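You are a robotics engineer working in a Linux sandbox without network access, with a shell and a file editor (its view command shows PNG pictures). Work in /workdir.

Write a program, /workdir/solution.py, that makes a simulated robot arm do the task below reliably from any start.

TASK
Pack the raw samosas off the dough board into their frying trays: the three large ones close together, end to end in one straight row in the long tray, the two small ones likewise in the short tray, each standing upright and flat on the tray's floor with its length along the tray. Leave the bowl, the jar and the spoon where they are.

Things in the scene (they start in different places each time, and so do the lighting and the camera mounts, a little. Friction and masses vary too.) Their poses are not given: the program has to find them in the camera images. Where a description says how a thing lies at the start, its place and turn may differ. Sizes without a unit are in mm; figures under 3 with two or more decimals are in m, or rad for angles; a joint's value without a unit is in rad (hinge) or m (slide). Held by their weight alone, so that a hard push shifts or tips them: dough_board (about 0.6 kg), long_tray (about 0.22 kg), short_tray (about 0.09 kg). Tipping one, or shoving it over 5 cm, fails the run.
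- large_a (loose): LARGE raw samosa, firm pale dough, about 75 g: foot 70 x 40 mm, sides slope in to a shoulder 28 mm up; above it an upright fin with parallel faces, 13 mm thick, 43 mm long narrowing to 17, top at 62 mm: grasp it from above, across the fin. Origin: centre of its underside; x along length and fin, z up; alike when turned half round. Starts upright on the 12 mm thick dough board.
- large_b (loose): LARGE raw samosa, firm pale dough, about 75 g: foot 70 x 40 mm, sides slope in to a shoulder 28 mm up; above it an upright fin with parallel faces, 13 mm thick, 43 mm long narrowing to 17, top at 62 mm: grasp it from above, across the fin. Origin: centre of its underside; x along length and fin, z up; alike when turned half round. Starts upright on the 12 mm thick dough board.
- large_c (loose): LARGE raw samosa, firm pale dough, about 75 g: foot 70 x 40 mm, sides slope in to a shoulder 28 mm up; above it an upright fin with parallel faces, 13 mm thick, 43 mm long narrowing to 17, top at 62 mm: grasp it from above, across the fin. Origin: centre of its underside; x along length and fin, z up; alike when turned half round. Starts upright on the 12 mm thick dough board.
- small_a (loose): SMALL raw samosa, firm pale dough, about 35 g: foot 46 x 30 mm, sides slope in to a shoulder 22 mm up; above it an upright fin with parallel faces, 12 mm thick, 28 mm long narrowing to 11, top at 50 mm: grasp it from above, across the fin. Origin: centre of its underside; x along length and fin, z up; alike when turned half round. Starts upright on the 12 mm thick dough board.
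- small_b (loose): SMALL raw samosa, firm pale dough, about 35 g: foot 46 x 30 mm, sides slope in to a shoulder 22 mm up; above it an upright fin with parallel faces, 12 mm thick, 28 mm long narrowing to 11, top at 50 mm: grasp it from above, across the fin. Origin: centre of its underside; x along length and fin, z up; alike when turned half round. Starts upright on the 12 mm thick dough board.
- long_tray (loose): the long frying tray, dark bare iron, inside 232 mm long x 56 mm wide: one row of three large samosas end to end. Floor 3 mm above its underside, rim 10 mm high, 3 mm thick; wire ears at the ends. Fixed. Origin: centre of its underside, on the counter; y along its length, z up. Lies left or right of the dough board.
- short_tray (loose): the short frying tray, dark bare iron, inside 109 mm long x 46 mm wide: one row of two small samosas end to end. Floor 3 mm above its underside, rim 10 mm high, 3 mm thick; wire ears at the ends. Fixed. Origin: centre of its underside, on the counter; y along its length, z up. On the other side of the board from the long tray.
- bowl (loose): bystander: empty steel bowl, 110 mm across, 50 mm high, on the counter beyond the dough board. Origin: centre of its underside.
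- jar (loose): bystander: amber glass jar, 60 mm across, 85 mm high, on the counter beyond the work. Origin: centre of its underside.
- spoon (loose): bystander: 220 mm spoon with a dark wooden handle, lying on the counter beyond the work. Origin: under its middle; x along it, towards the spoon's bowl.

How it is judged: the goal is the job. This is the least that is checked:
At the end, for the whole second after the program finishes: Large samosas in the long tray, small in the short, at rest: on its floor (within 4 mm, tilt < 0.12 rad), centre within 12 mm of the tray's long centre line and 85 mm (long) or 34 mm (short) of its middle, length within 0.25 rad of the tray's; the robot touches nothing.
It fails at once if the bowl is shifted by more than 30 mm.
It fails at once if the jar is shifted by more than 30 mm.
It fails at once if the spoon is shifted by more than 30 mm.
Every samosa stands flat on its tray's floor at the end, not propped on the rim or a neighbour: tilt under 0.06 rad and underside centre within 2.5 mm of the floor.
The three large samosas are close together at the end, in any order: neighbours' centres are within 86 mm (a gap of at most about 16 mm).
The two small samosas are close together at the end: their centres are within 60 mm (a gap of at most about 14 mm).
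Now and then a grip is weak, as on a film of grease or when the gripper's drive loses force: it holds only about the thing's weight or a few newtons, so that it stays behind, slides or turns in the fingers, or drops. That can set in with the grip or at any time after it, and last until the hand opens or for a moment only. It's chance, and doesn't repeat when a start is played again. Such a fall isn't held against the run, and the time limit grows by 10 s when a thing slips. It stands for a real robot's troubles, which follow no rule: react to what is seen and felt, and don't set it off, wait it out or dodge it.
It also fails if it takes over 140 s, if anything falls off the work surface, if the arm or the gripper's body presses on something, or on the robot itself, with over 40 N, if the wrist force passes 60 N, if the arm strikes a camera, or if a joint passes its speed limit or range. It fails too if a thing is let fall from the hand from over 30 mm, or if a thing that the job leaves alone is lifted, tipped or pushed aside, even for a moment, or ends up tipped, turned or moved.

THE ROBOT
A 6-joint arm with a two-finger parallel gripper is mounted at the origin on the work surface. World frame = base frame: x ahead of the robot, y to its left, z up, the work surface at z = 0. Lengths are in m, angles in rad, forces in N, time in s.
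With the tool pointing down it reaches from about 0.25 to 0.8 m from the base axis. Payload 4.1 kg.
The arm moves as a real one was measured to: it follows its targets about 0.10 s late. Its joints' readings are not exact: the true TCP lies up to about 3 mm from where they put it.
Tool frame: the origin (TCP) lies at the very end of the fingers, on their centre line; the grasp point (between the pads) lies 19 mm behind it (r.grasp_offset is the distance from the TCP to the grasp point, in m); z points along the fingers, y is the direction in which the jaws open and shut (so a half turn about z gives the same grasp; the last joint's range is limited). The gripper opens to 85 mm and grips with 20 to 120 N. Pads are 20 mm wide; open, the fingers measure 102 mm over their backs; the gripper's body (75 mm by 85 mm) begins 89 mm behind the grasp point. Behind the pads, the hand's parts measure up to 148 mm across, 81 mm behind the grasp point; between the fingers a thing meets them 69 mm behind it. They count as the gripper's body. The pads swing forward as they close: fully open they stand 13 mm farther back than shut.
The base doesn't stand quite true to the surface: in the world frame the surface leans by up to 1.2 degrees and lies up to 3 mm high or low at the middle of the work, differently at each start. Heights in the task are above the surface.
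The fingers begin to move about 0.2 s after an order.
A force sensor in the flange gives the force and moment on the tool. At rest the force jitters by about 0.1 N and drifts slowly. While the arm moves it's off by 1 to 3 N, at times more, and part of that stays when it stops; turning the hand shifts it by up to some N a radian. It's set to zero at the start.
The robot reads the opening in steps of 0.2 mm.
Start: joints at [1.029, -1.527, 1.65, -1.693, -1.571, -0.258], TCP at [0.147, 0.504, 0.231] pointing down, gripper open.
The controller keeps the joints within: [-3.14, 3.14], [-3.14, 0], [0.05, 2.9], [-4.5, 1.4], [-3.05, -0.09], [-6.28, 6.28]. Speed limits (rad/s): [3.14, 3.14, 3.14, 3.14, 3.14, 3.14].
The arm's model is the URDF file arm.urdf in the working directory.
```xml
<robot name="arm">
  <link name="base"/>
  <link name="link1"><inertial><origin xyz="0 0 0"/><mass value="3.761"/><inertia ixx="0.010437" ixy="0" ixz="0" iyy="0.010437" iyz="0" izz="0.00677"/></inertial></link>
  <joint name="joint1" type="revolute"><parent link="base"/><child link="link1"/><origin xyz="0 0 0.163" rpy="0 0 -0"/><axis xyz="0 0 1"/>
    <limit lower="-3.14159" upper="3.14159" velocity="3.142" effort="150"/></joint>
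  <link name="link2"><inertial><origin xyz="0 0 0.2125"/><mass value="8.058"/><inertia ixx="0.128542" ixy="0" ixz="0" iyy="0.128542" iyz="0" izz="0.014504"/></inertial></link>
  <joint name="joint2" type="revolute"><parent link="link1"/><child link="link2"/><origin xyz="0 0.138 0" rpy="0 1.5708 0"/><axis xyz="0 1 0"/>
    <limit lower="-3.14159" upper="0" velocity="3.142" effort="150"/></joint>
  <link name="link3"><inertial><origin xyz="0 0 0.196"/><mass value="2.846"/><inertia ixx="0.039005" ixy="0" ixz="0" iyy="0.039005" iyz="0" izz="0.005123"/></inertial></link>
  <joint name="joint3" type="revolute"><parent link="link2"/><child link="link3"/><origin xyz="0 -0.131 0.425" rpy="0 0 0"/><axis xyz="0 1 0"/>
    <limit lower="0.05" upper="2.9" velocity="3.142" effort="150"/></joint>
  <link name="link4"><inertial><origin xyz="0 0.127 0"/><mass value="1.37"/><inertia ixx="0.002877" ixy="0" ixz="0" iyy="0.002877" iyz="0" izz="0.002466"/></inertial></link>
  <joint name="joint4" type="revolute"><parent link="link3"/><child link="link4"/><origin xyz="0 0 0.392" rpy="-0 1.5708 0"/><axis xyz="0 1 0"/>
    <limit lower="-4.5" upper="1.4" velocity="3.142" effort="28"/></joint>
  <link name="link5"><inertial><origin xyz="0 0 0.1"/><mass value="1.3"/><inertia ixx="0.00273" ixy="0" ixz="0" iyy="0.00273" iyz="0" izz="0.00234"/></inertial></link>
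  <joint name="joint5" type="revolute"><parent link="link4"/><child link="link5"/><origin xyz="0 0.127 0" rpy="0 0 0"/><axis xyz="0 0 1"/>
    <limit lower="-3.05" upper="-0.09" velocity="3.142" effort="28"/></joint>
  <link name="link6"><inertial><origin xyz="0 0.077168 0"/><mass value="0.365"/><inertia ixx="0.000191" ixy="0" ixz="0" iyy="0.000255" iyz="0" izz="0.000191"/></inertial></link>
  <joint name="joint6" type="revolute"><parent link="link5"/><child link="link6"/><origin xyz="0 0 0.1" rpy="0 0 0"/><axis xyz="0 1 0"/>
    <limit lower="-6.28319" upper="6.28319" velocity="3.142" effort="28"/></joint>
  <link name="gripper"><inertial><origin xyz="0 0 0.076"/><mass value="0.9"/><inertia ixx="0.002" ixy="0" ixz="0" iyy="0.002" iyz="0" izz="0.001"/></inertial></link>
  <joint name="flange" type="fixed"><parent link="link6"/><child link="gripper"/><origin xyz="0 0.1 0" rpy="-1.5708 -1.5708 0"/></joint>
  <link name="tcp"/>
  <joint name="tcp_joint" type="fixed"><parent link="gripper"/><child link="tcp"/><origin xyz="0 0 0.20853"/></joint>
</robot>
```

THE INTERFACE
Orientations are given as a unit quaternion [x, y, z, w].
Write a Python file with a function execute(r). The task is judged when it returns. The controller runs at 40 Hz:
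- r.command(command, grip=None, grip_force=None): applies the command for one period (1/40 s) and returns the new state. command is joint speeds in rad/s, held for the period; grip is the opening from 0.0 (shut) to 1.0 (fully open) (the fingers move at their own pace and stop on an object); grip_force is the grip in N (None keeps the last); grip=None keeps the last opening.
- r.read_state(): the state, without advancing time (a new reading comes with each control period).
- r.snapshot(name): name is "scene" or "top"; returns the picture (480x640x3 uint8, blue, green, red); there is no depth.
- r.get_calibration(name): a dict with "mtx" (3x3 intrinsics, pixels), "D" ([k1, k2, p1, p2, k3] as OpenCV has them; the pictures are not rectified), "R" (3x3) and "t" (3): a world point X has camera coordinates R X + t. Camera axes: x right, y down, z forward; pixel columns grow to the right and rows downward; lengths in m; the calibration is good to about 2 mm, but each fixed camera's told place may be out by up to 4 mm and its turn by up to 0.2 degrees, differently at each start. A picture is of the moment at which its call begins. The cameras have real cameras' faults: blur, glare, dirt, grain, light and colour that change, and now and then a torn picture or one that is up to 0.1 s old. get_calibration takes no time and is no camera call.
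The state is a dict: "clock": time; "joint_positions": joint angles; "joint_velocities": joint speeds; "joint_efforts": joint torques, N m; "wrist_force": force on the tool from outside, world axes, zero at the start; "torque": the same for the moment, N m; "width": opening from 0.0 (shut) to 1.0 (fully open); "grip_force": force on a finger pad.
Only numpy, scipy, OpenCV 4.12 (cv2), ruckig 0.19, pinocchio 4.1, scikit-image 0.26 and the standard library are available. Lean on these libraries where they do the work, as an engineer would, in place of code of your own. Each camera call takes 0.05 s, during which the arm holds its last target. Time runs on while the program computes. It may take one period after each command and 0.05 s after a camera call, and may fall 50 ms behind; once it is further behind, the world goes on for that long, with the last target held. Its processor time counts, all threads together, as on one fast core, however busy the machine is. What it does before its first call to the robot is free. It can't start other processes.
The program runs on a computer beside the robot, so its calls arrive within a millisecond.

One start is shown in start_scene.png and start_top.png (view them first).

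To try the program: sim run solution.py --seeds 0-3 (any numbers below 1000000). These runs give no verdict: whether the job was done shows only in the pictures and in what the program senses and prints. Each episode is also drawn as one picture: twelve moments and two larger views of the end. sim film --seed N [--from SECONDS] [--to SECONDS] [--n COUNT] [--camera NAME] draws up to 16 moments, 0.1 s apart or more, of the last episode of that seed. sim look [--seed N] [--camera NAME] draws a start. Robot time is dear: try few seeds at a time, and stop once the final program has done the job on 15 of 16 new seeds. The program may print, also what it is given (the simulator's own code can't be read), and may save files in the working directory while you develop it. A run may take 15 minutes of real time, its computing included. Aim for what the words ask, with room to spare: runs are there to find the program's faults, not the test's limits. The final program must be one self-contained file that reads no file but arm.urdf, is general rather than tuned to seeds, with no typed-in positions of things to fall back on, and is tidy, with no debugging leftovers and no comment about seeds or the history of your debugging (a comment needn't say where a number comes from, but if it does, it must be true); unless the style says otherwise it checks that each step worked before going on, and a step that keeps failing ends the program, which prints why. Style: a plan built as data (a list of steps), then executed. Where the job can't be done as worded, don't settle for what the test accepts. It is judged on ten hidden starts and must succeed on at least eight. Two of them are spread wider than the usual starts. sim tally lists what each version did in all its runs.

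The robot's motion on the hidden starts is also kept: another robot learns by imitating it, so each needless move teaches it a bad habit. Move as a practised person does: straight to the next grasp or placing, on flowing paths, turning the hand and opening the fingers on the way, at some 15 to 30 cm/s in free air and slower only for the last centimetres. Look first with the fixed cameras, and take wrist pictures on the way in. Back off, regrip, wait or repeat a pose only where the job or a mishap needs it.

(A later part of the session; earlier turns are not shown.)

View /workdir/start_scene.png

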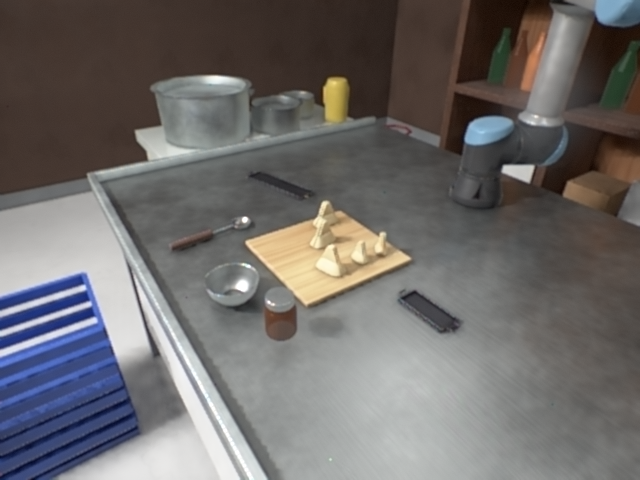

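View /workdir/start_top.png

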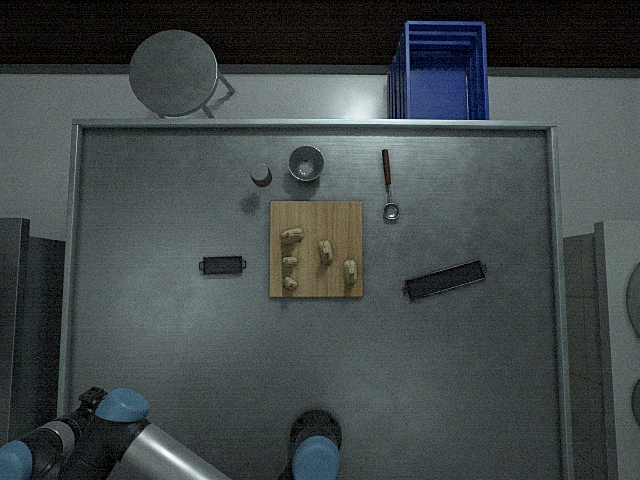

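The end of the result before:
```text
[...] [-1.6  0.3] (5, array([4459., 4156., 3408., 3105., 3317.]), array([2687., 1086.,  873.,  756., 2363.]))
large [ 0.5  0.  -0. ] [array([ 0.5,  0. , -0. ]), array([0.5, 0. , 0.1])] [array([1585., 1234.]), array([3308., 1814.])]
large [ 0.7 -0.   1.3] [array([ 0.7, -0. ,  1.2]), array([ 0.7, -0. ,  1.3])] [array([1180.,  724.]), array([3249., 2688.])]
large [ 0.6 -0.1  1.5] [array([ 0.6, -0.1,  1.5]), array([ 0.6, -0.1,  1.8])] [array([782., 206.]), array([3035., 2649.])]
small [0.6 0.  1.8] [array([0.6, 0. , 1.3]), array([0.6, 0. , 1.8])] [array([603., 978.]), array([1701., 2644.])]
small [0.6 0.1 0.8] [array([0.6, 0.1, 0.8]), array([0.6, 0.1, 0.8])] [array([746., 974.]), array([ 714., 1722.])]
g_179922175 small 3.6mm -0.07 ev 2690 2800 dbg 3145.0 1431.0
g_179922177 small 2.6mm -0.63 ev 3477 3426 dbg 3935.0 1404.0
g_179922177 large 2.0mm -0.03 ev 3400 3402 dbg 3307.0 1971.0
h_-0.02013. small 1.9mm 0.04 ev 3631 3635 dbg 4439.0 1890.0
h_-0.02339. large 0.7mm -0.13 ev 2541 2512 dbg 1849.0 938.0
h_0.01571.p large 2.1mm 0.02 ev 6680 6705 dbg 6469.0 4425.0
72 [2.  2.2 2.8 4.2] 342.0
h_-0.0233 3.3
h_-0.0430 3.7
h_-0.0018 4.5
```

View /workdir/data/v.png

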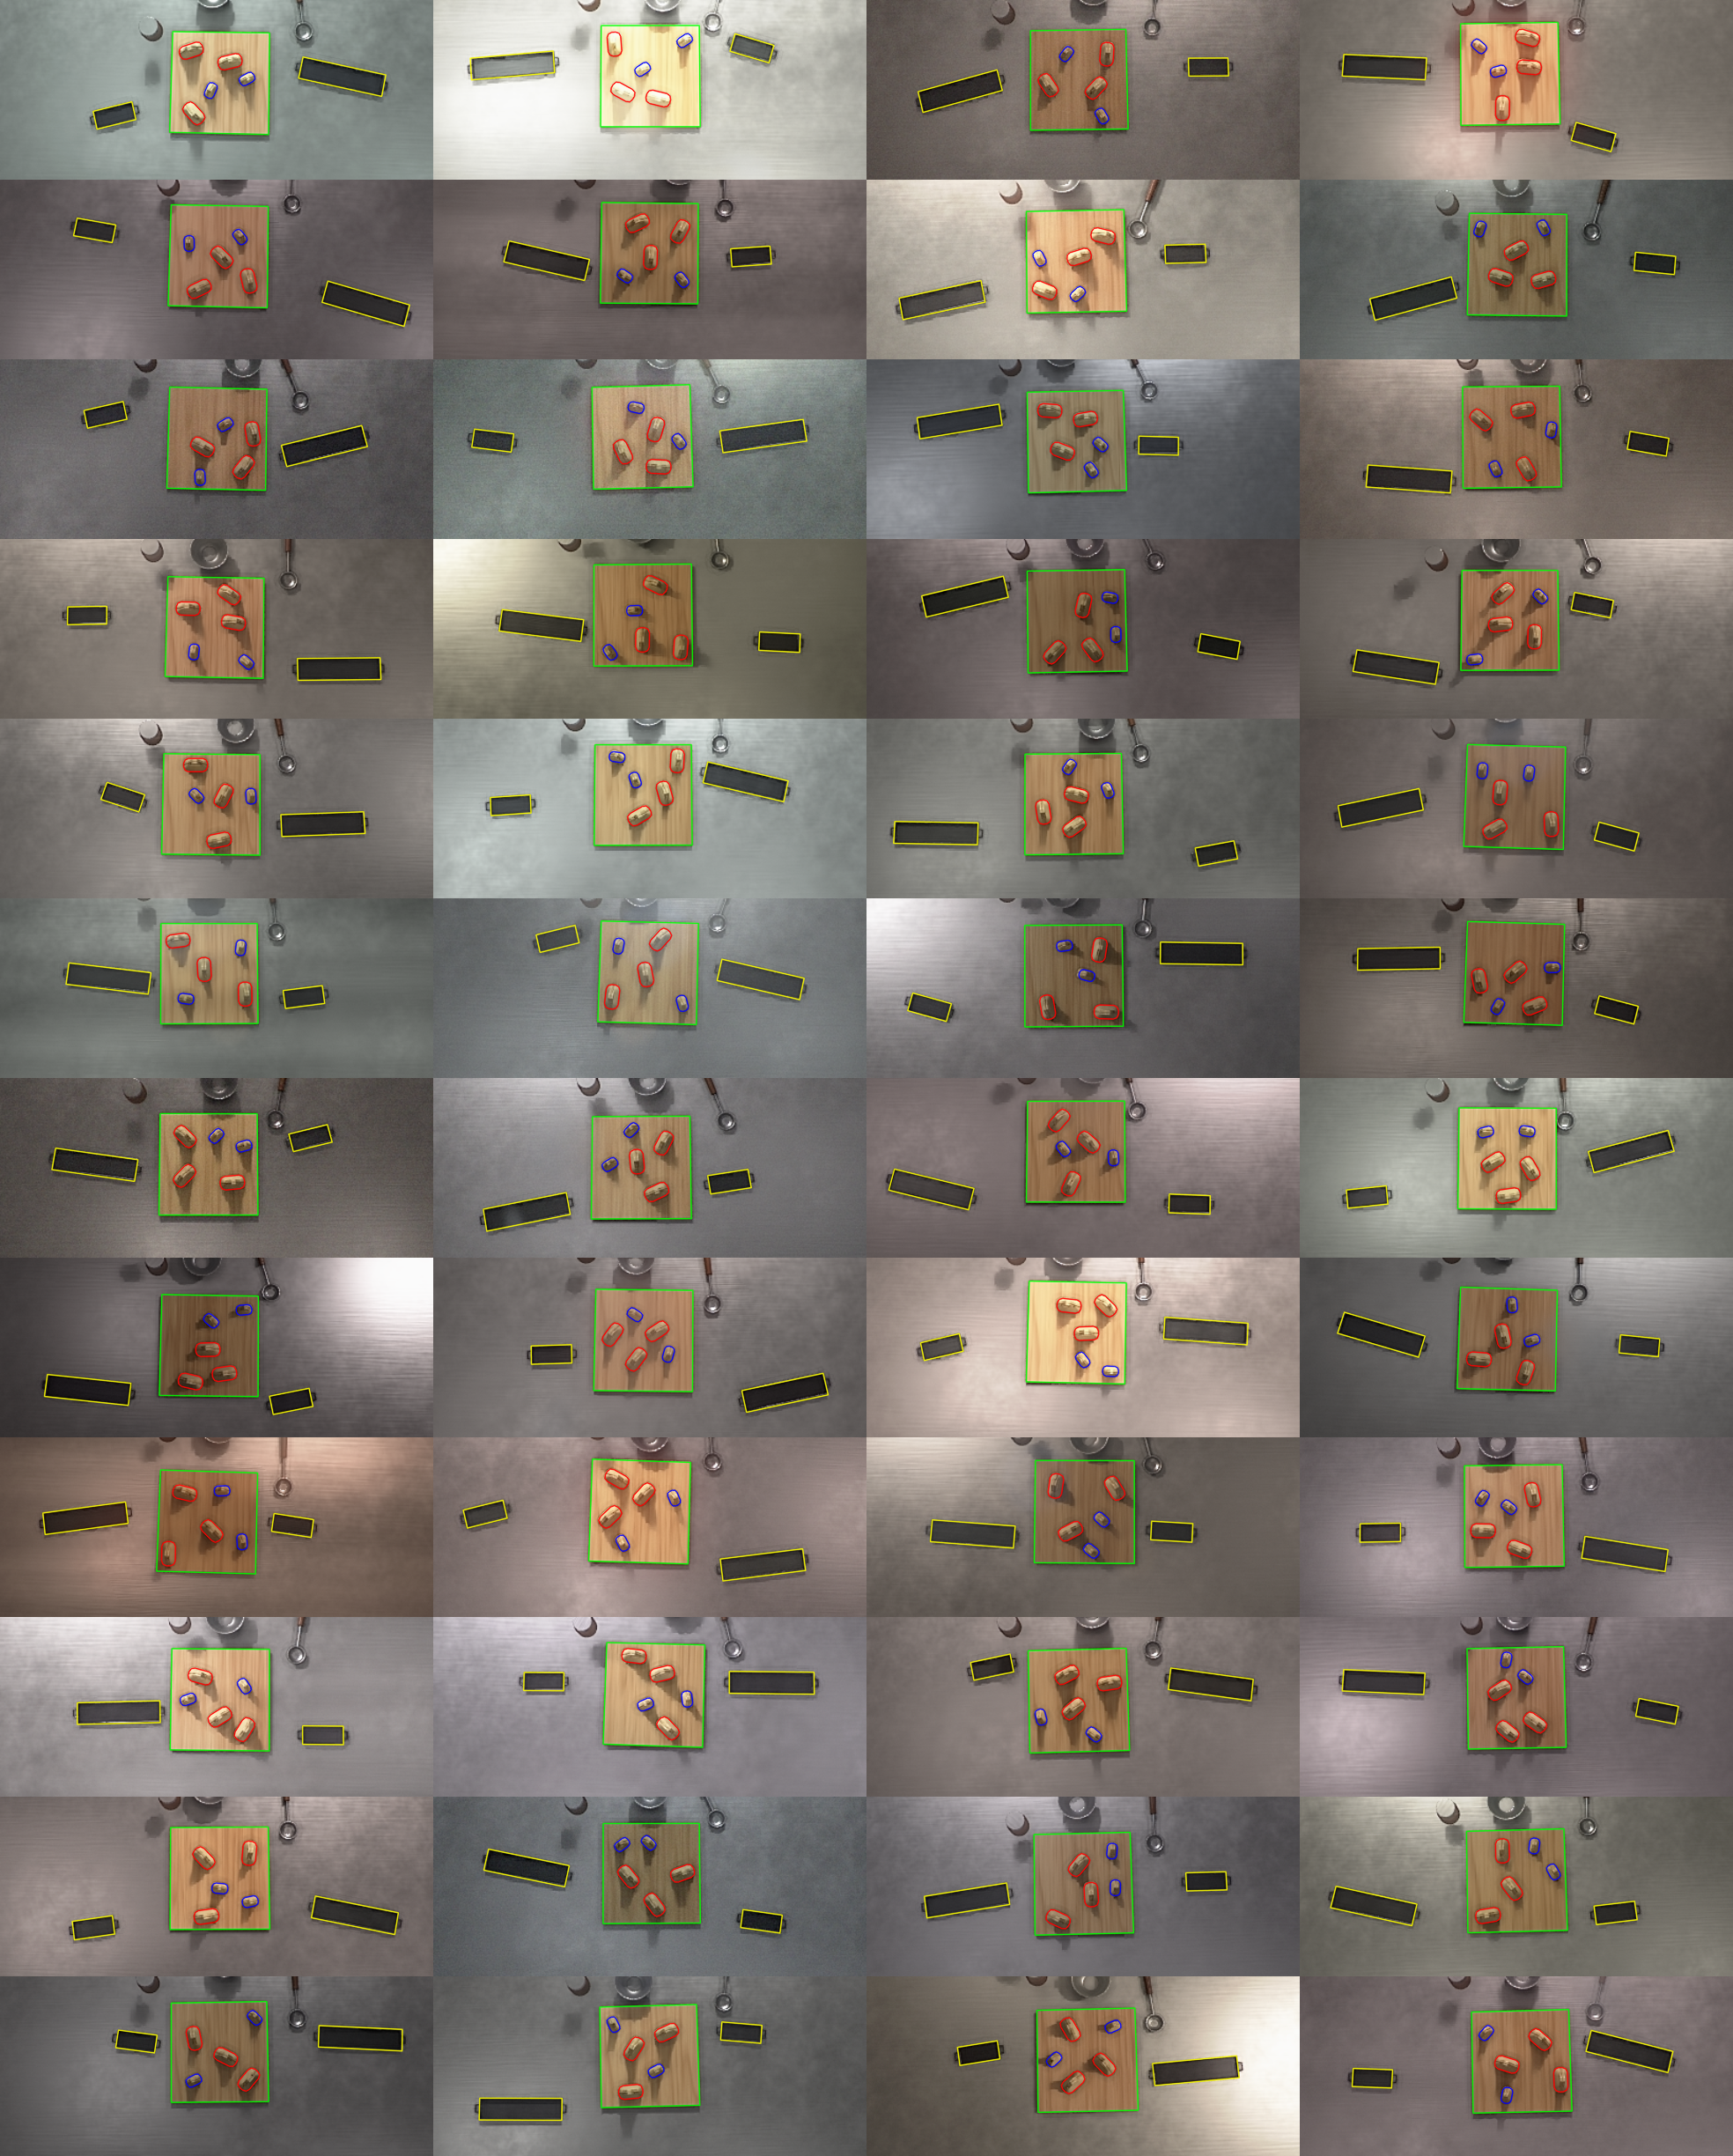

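```bash
cd /workdir && sim run solution.py --seeds 103 2>&1 | tail -8; sim run solution.py --seeds 300-307 2>&1
```

```text
seed 103: ran (38.61 s, 4.78 s of it while the program computed)
  peaks (forces smoothed over 0.04 s; joint_speed as a share of its limit): {'wrist_N': 21.76, 'joint_speed': 0.34}
  printed:
    All five samosas stand in their trays.
seed 103 drawn, picture: /workdir/pics/film_120_103.png
1 run
seed 300: ran (34.1 s, 3.1 s of it while the program computed)
  peaks (forces smoothed over 0.04 s; joint_speed as a share of its limit): {'wrist_N': 17.81, 'joint_speed': 0.6}
  printed:
    All five samosas stand in their trays.
seed 301: ran (35.91 s, 2.81 s of it while the program computed)
  peaks (forces smoothed over 0.04 s; joint_speed as a share of its limit): {'wrist_N': 13.64, 'joint_speed': 0.36}
  printed:
    All five samosas stand in their trays.
seed 302: ran (37.68 s, 2.75 s of it while the program computed)
  peaks (forces smoothed over 0.04 s; joint_speed as a share of its limit): {'wrist_N': 10.72, 'joint_speed': 0.35}
  printed:
    All five samosas stand in their trays.
seed 303: ran (34.79 s, 2.89 s of it while the program computed)
  peaks (forces smoothed over 0.04 s; joint_speed as a share of its limit): {'wrist_N': 14.63, 'joint_speed': 0.63}
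  printed:
    All five samosas stand in their trays.
seed 304: ran (36.83 s, 3.05 s of it while the program computed)
  peaks (forces smoothed over 0.04 s; joint_speed as a share of its limit): {'wrist_N': 18.36, 'joint_speed': 0.55}
  printed:
    All five samosas stand in their trays.
seed 305: ran (35.28 s, 2.88 s of it while the program computed)
  peaks (forces smoothed over 0.04 s; joint_speed as a share of its limit): {'wrist_N': 16.51, 'joint_speed': 0.64}
  printed:
    All five samosas stand in their trays.
seed 306: ran (34.69 s, 2.84 s of it while the program computed)
  peaks (forces smoothed over 0.04 s; joint_speed as a share of its limit): {'wrist_N': 15.21, 'joint_speed': 0.63}
  printed:
    All five samosas stand in their trays.
seed 307: ran (36.26 s, 2.81 s of it while the program computed)
  peaks (forces smoothed over 0.04 s; joint_speed as a share of its limit): {'wrist_N': 19.64, 'joint_speed': 0.39}
  printed:
    All five samosas stand in their trays.
seed 300 drawn, picture: /workdir/pics/film_128_300.png
seed 301 drawn, picture: /workdir/pics/film_128_301.png
seed 302 drawn, picture: /workdir/pics/film_128_302.png
seed 303 drawn, picture: /workdir/pics/film_128_303.png
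seed 304 drawn, picture: /workdir/pics/film_128_304.png
seed 305 drawn, picture: /workdir/pics/film_128_305.png
seed 306 drawn, picture: /workdir/pics/film_128_306.png
seed 307 drawn, picture: /workdir/pics/film_128_307.png
8 run
```

View /workdir/pics/film_120_103.png

```bash
cd /workdir && python -c "
import cv2;print(cv2.imread('pics/film_120_103.png').shape)"
```

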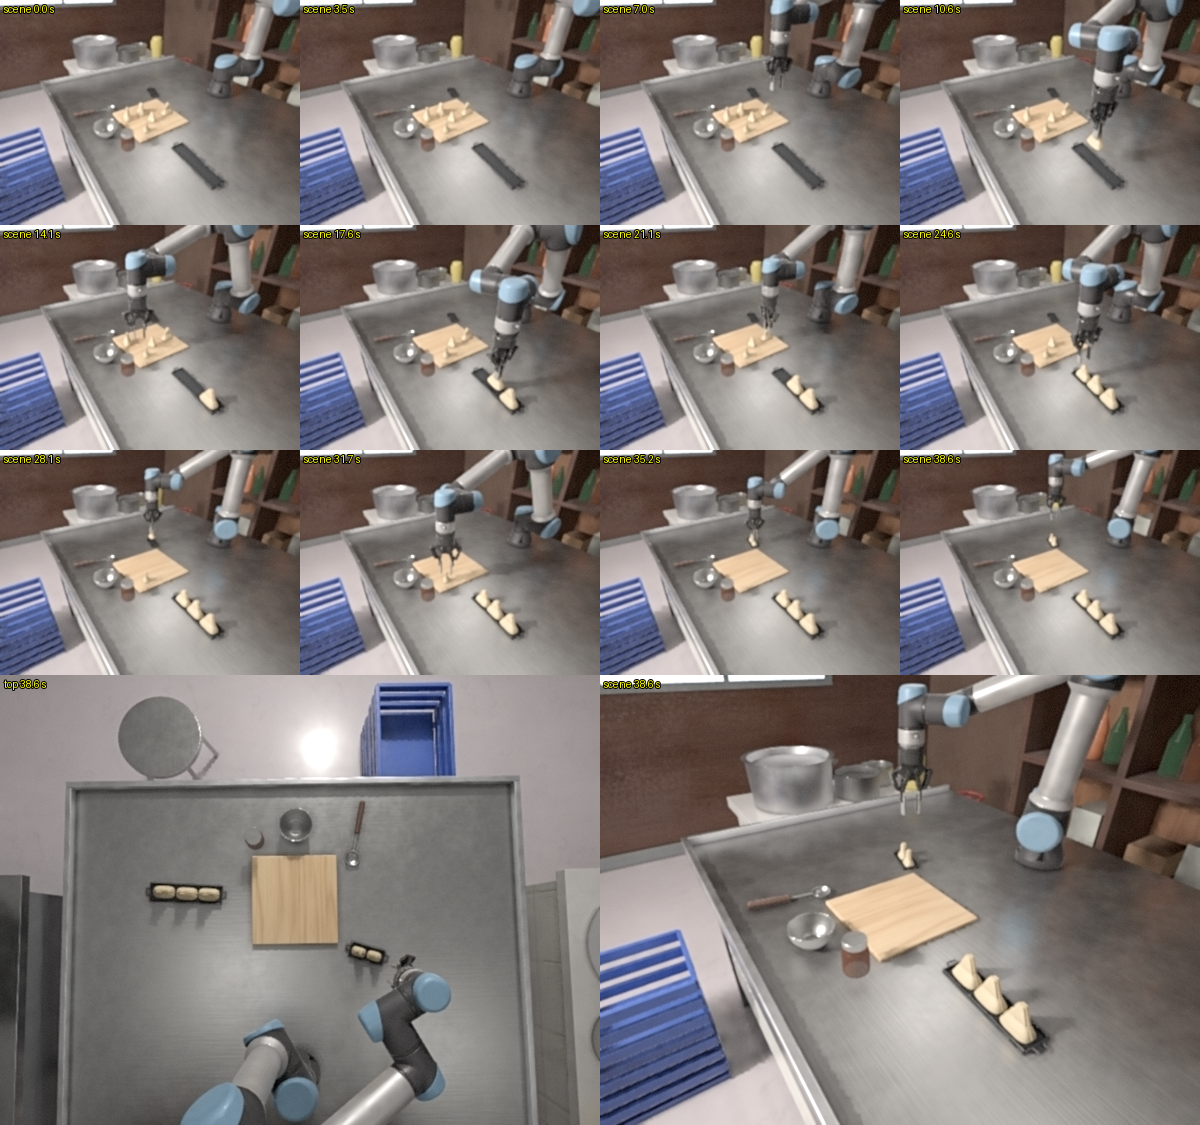

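```text
(1125, 1200, 3)
```

```bash
cd /workdir && sim run solution.py --seeds 308-315 2>&1 | grep -v drawn; python - <<'E'
import cv2,glob,numpy as np
for j,base in enumerate((300,308)):
    T=[]
    for s in range(base,base+8):
        im=cv2.imread(glob.glob(f'pics/film_*_{s}.png')[0])
        a=cv2.resize(im[800:1010,100:510],None,fx=2,fy=2,interpolation=cv2.INTER_CUBIC)
        b=cv2.resize(im[800:1110,770:1140],(500,420),interpolation=cv2.INTER_CUBIC)
        t=np.hstack([a,b]);cv2.putText(t,str(s),(5,25),0,.8,(0,255,255),2);T.append(t)
    for h in (0,1):cv2.imwrite(f'data/end{2*j+h}.png',np.vstack(T[4*h:4*h+4]))
E
```

View /workdir/data/end0.png

View /workdir/data/end1.png

View /workdir/data/end2.png

View /workdir/data/end3.png

```text
seed 308: ran (42.21 s, 3.33 s of it while the program computed)
  peaks (forces smoothed over 0.04 s; joint_speed as a share of its limit): {'wrist_N': 25.92, 'joint_speed': 0.45}
  printed:
    At 13.6 s a large samosa slipped out of the fingers.
    All five samosas stand in their trays.
seed 309: ran (37.98 s, 2.91 s of it while the program computed)
  peaks (forces smoothed over 0.04 s; joint_speed as a share of its limit): {'wrist_N': 20.88, 'joint_speed': 0.59}
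  printed:
    All five samosas stand in their trays.
seed 310: ran (35.55 s, 2.73 s of it while the program computed)
  peaks (forces smoothed over 0.04 s; joint_speed as a share of its limit): {'wrist_N': 16.34, 'joint_speed': 0.63}
  printed:
    All five samosas stand in their trays.
seed 311: ran (36.18 s, 2.76 s of it while the program computed)
  peaks (forces smoothed over 0.04 s; joint_speed as a share of its limit): {'wrist_N': 16.12, 'joint_speed': 0.39}
  printed:
    All five samosas stand in their trays.
seed 312: ran (54.18 s, 4.0 s of it while the program computed)
  peaks (forces smoothed over 0.04 s; joint_speed as a share of its limit): {'wrist_N': 13.22, 'joint_speed': 0.59}
  printed:
    At 30.6 s a small samosa slipped out of the fingers.
    At 39.5 s a large samosa slipped out of the fingers.
    All five samosas stand in their trays.
seed 313: ran (35.93 s, 3.95 s of it while the program computed)
  peaks (forces smoothed over 0.04 s; joint_speed as a share of its limit): {'wrist_N': 15.4, 'joint_speed': 0.63}
  printed:
    All five samosas stand in their trays.
seed 314: ran (35.2 s, 2.85 s of it while the program computed)
  peaks (forces smoothed over 0.04 s; joint_speed as a share of its limit): {'wrist_N': 18.92, 'joint_speed': 0.65}
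  printed:
    All five samosas stand in their trays.
seed 315: ran (56.44 s, 6.22 s of it while the program computed)
  peaks (forces smoothed over 0.04 s; joint_speed as a share of its limit): {'wrist_N': 19.25, 'joint_speed': 0.4}
  printed:
    At 9.6 s a large samosa touched down 12 mm early.
    At 17.6 s a large samosa touched down 6 mm early.
    At 23.7 s a large samosa touched down 6 mm early.
    At 40.1 s a small samosa slipped out of the fingers.
    All five samosas stand in their trays.
8 run
```

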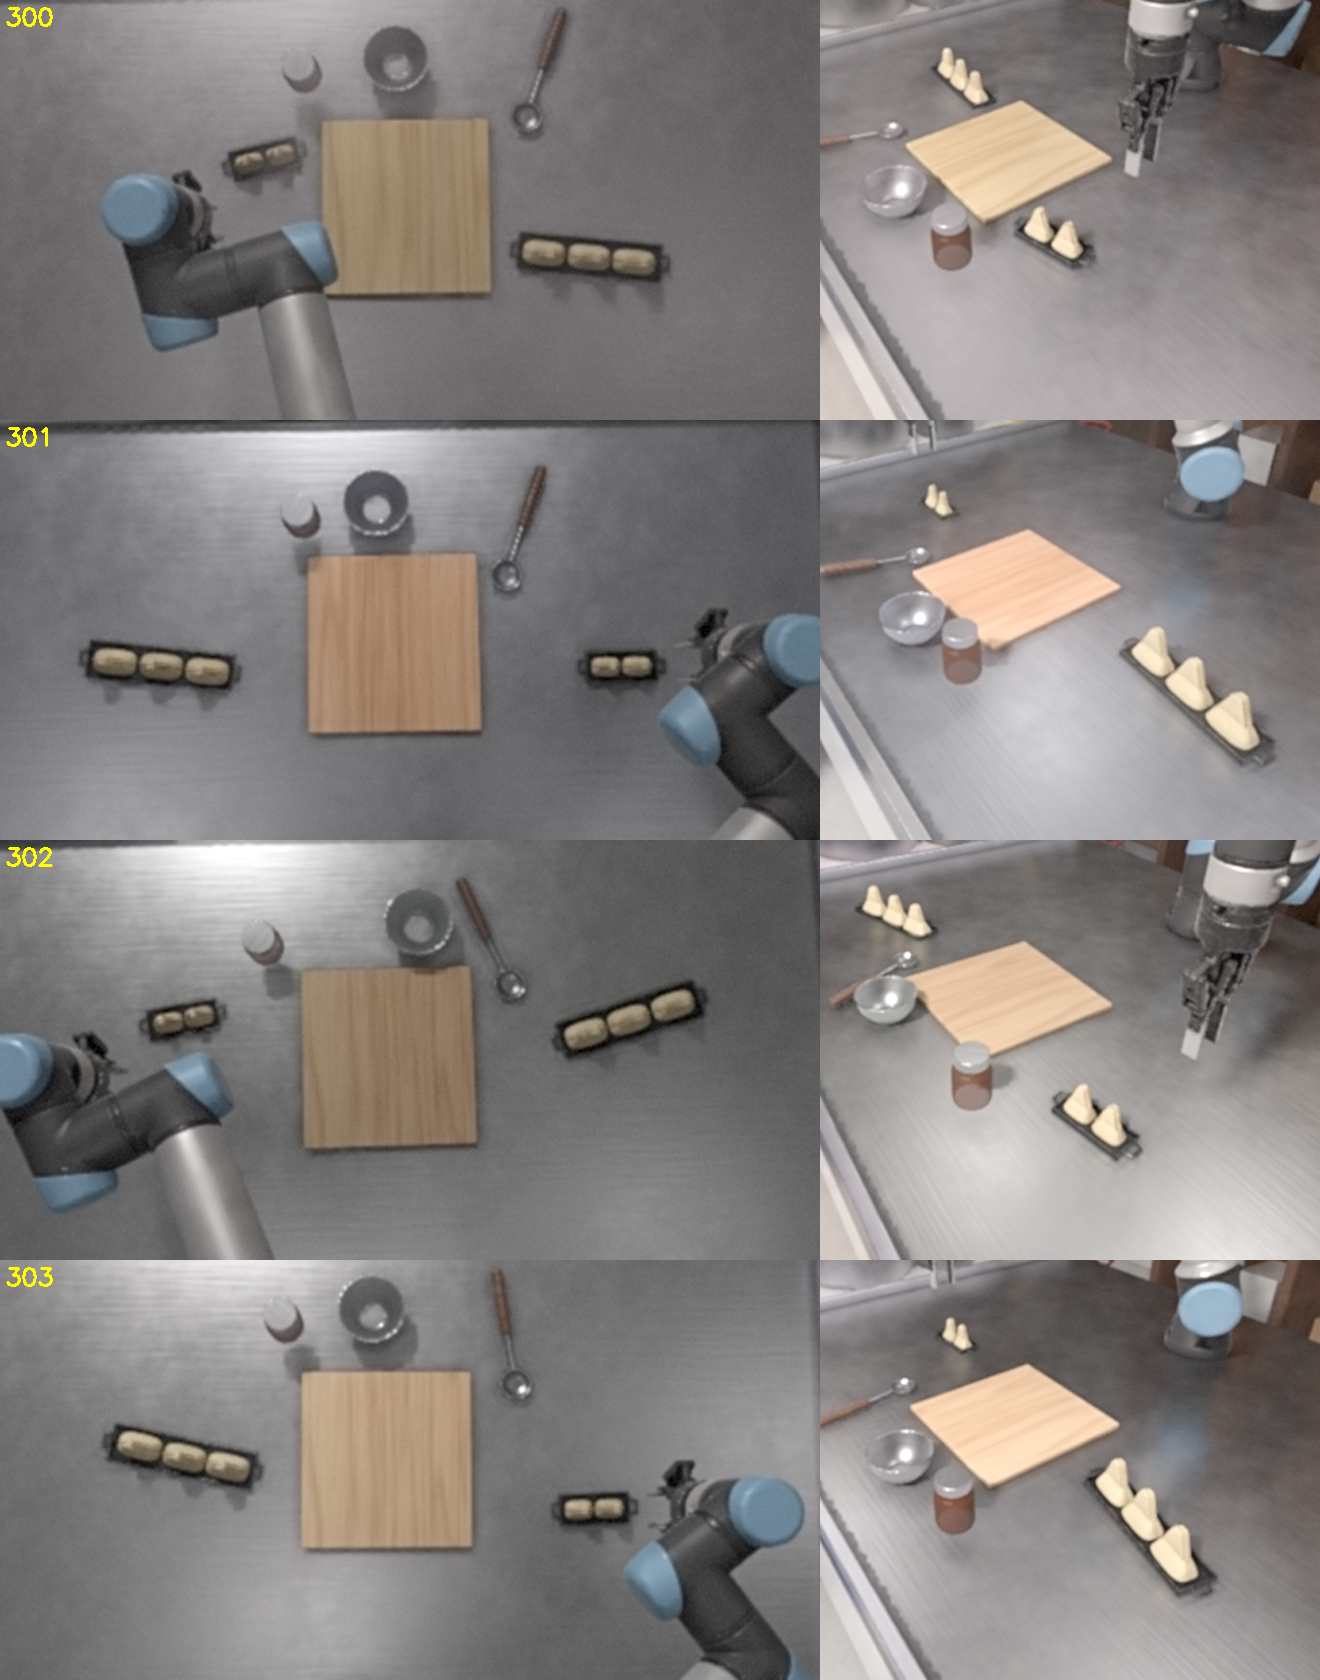

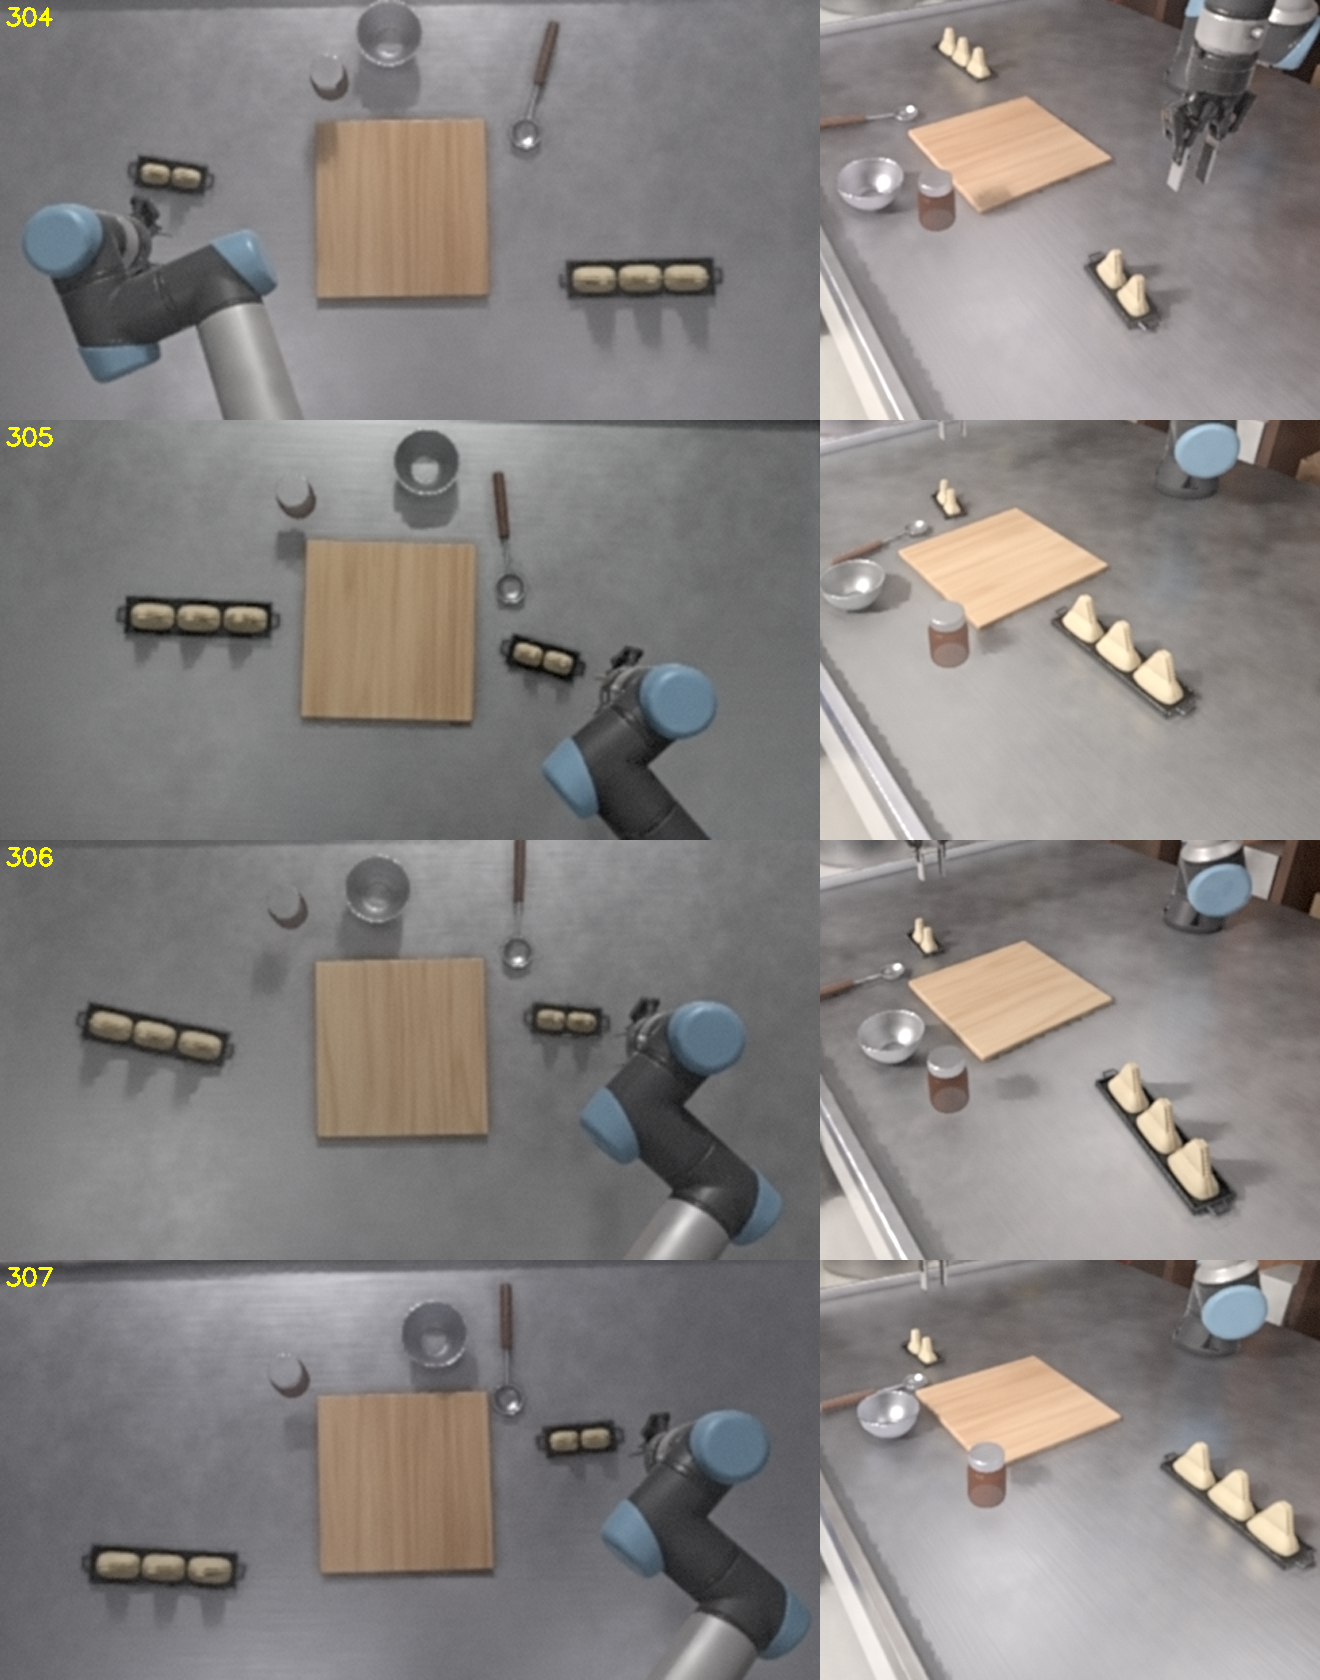

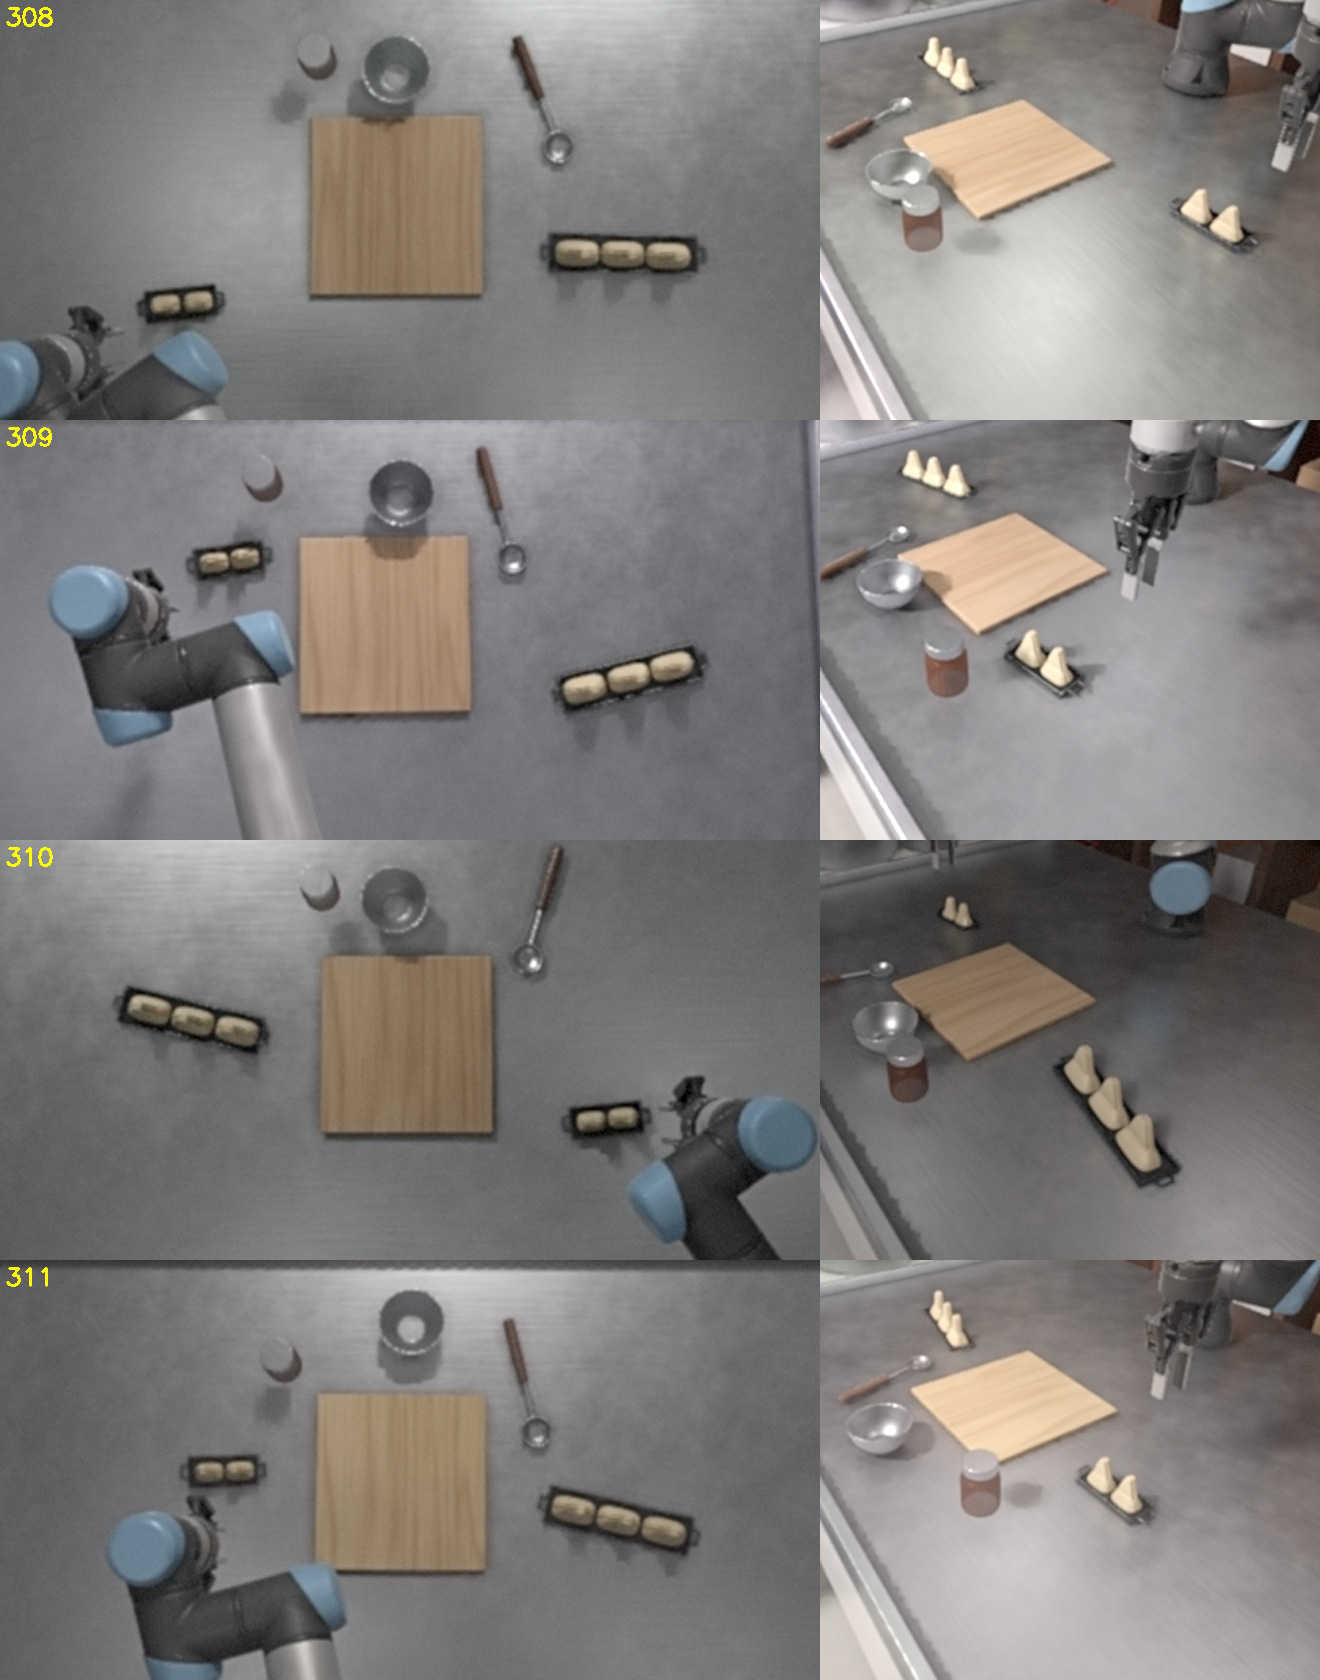

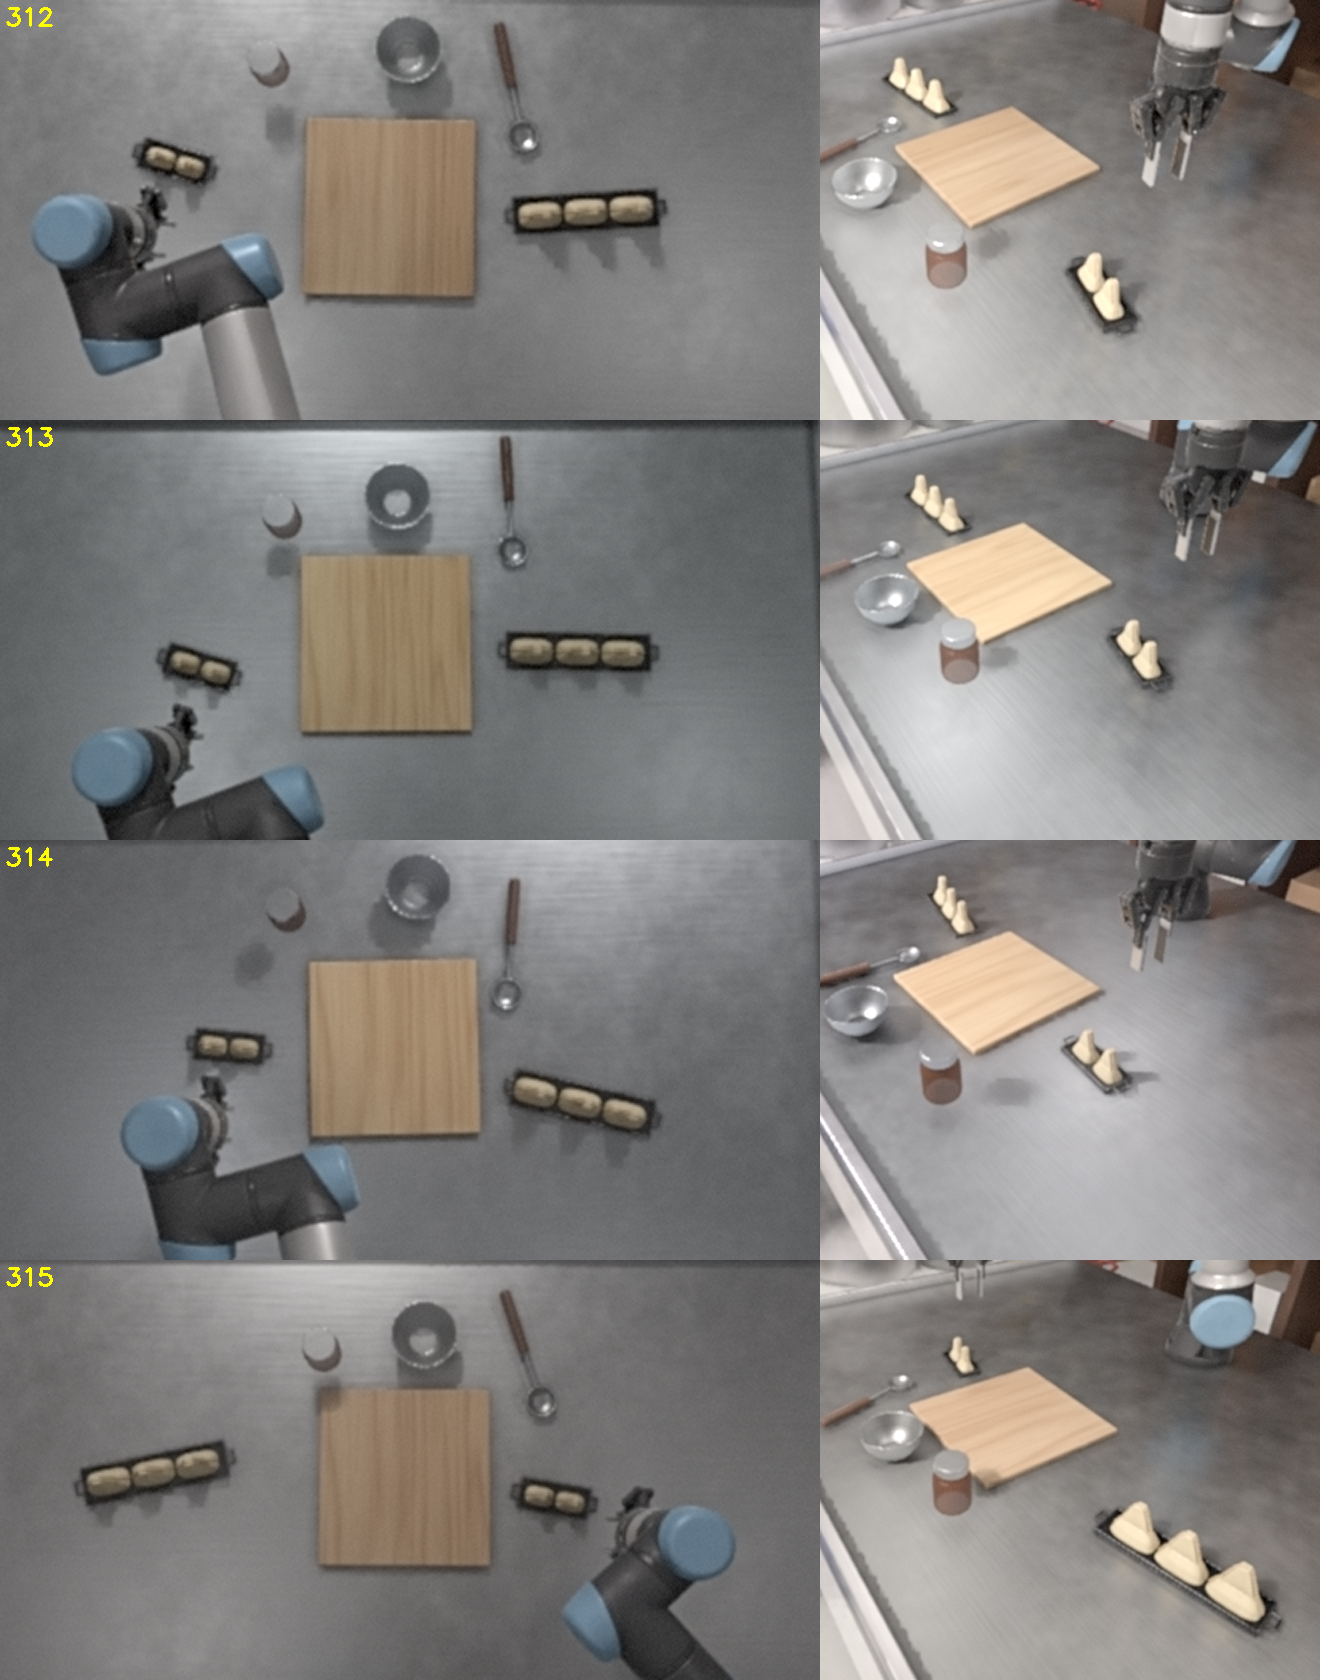

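```bash
cd /workdir && sim tally | tail -4; grep -nEi 'seed|DEV|debug|dbg|open\(|environ|pickle' solution.py; wc -l solution.py; grep -n '^import\|^from' solution.py; sim film --seed 312 --from 28 --to 54 --n 16
```

```text
version 11, dev/logged.py: 4 runs, on seeds 3,22-24; peak wrist force 17 N, highest fall 0 mm, largest shift of a thing to be left alone 0 mm
version 12, solution.py: 16 runs, on seeds 100-115; peak wrist force 63 N, highest fall 0 mm, largest shift of a thing to be left alone 3 mm
version 13, dev/grab.py: 49 runs, on seeds 103,200-247; peak wrist force 0 N, highest fall 0 mm, largest shift of a thing to be left alone 0 mm
version 14, solution.py as it stands: 17 runs, on seeds 103,300-315; peak wrist force 26 N, highest fall 0 mm, largest shift of a thing to be left alone 0 mm
1489 solution.py
8:import itertools
9:from collections import Counter
10:from dataclasses import dataclass, field
12:import cv2
13:import numpy as np
14:import pinocchio as pin
15:import ruckig
16:from scipy.optimize import least_squares, linear_sum_assignment
picture: /workdir/pics/part_6_312.png
```

View /workdir/pics/part_6_312.png

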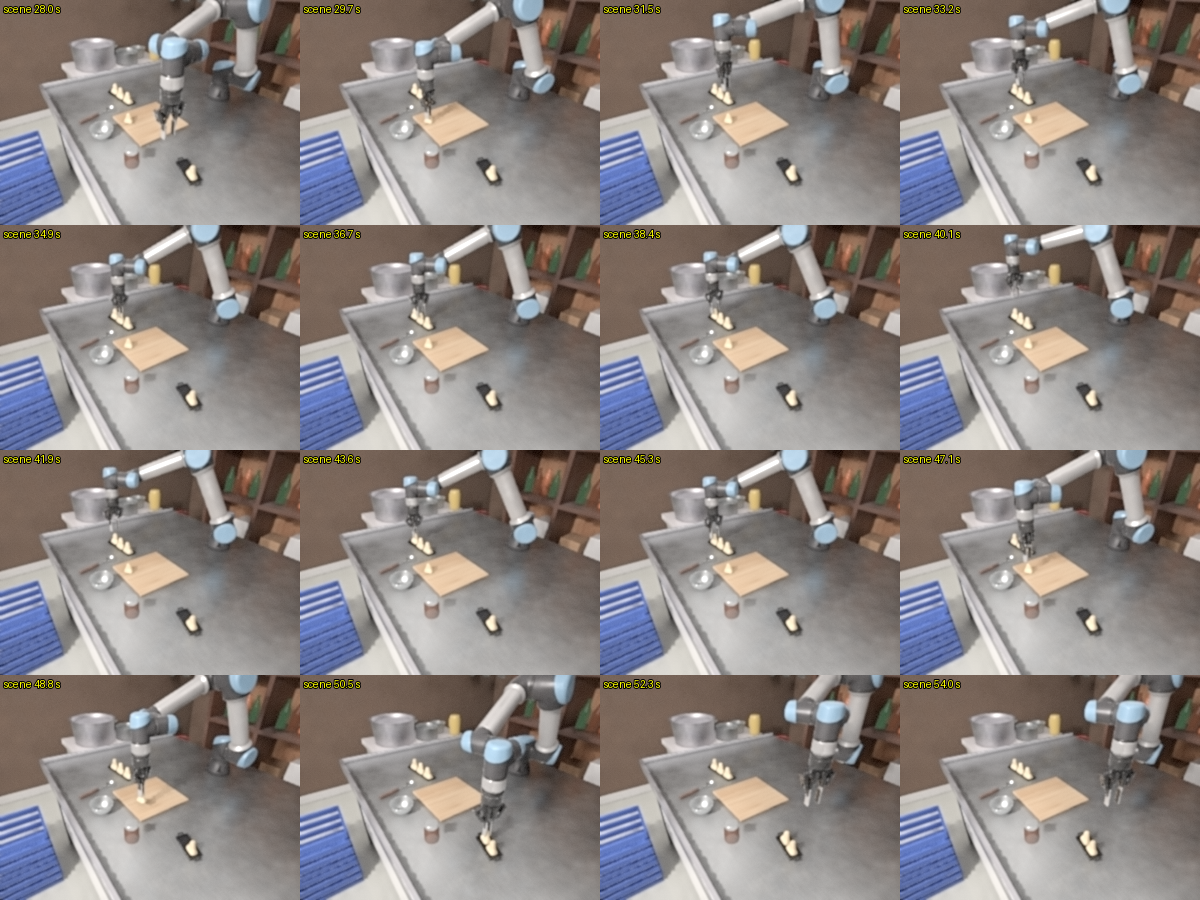

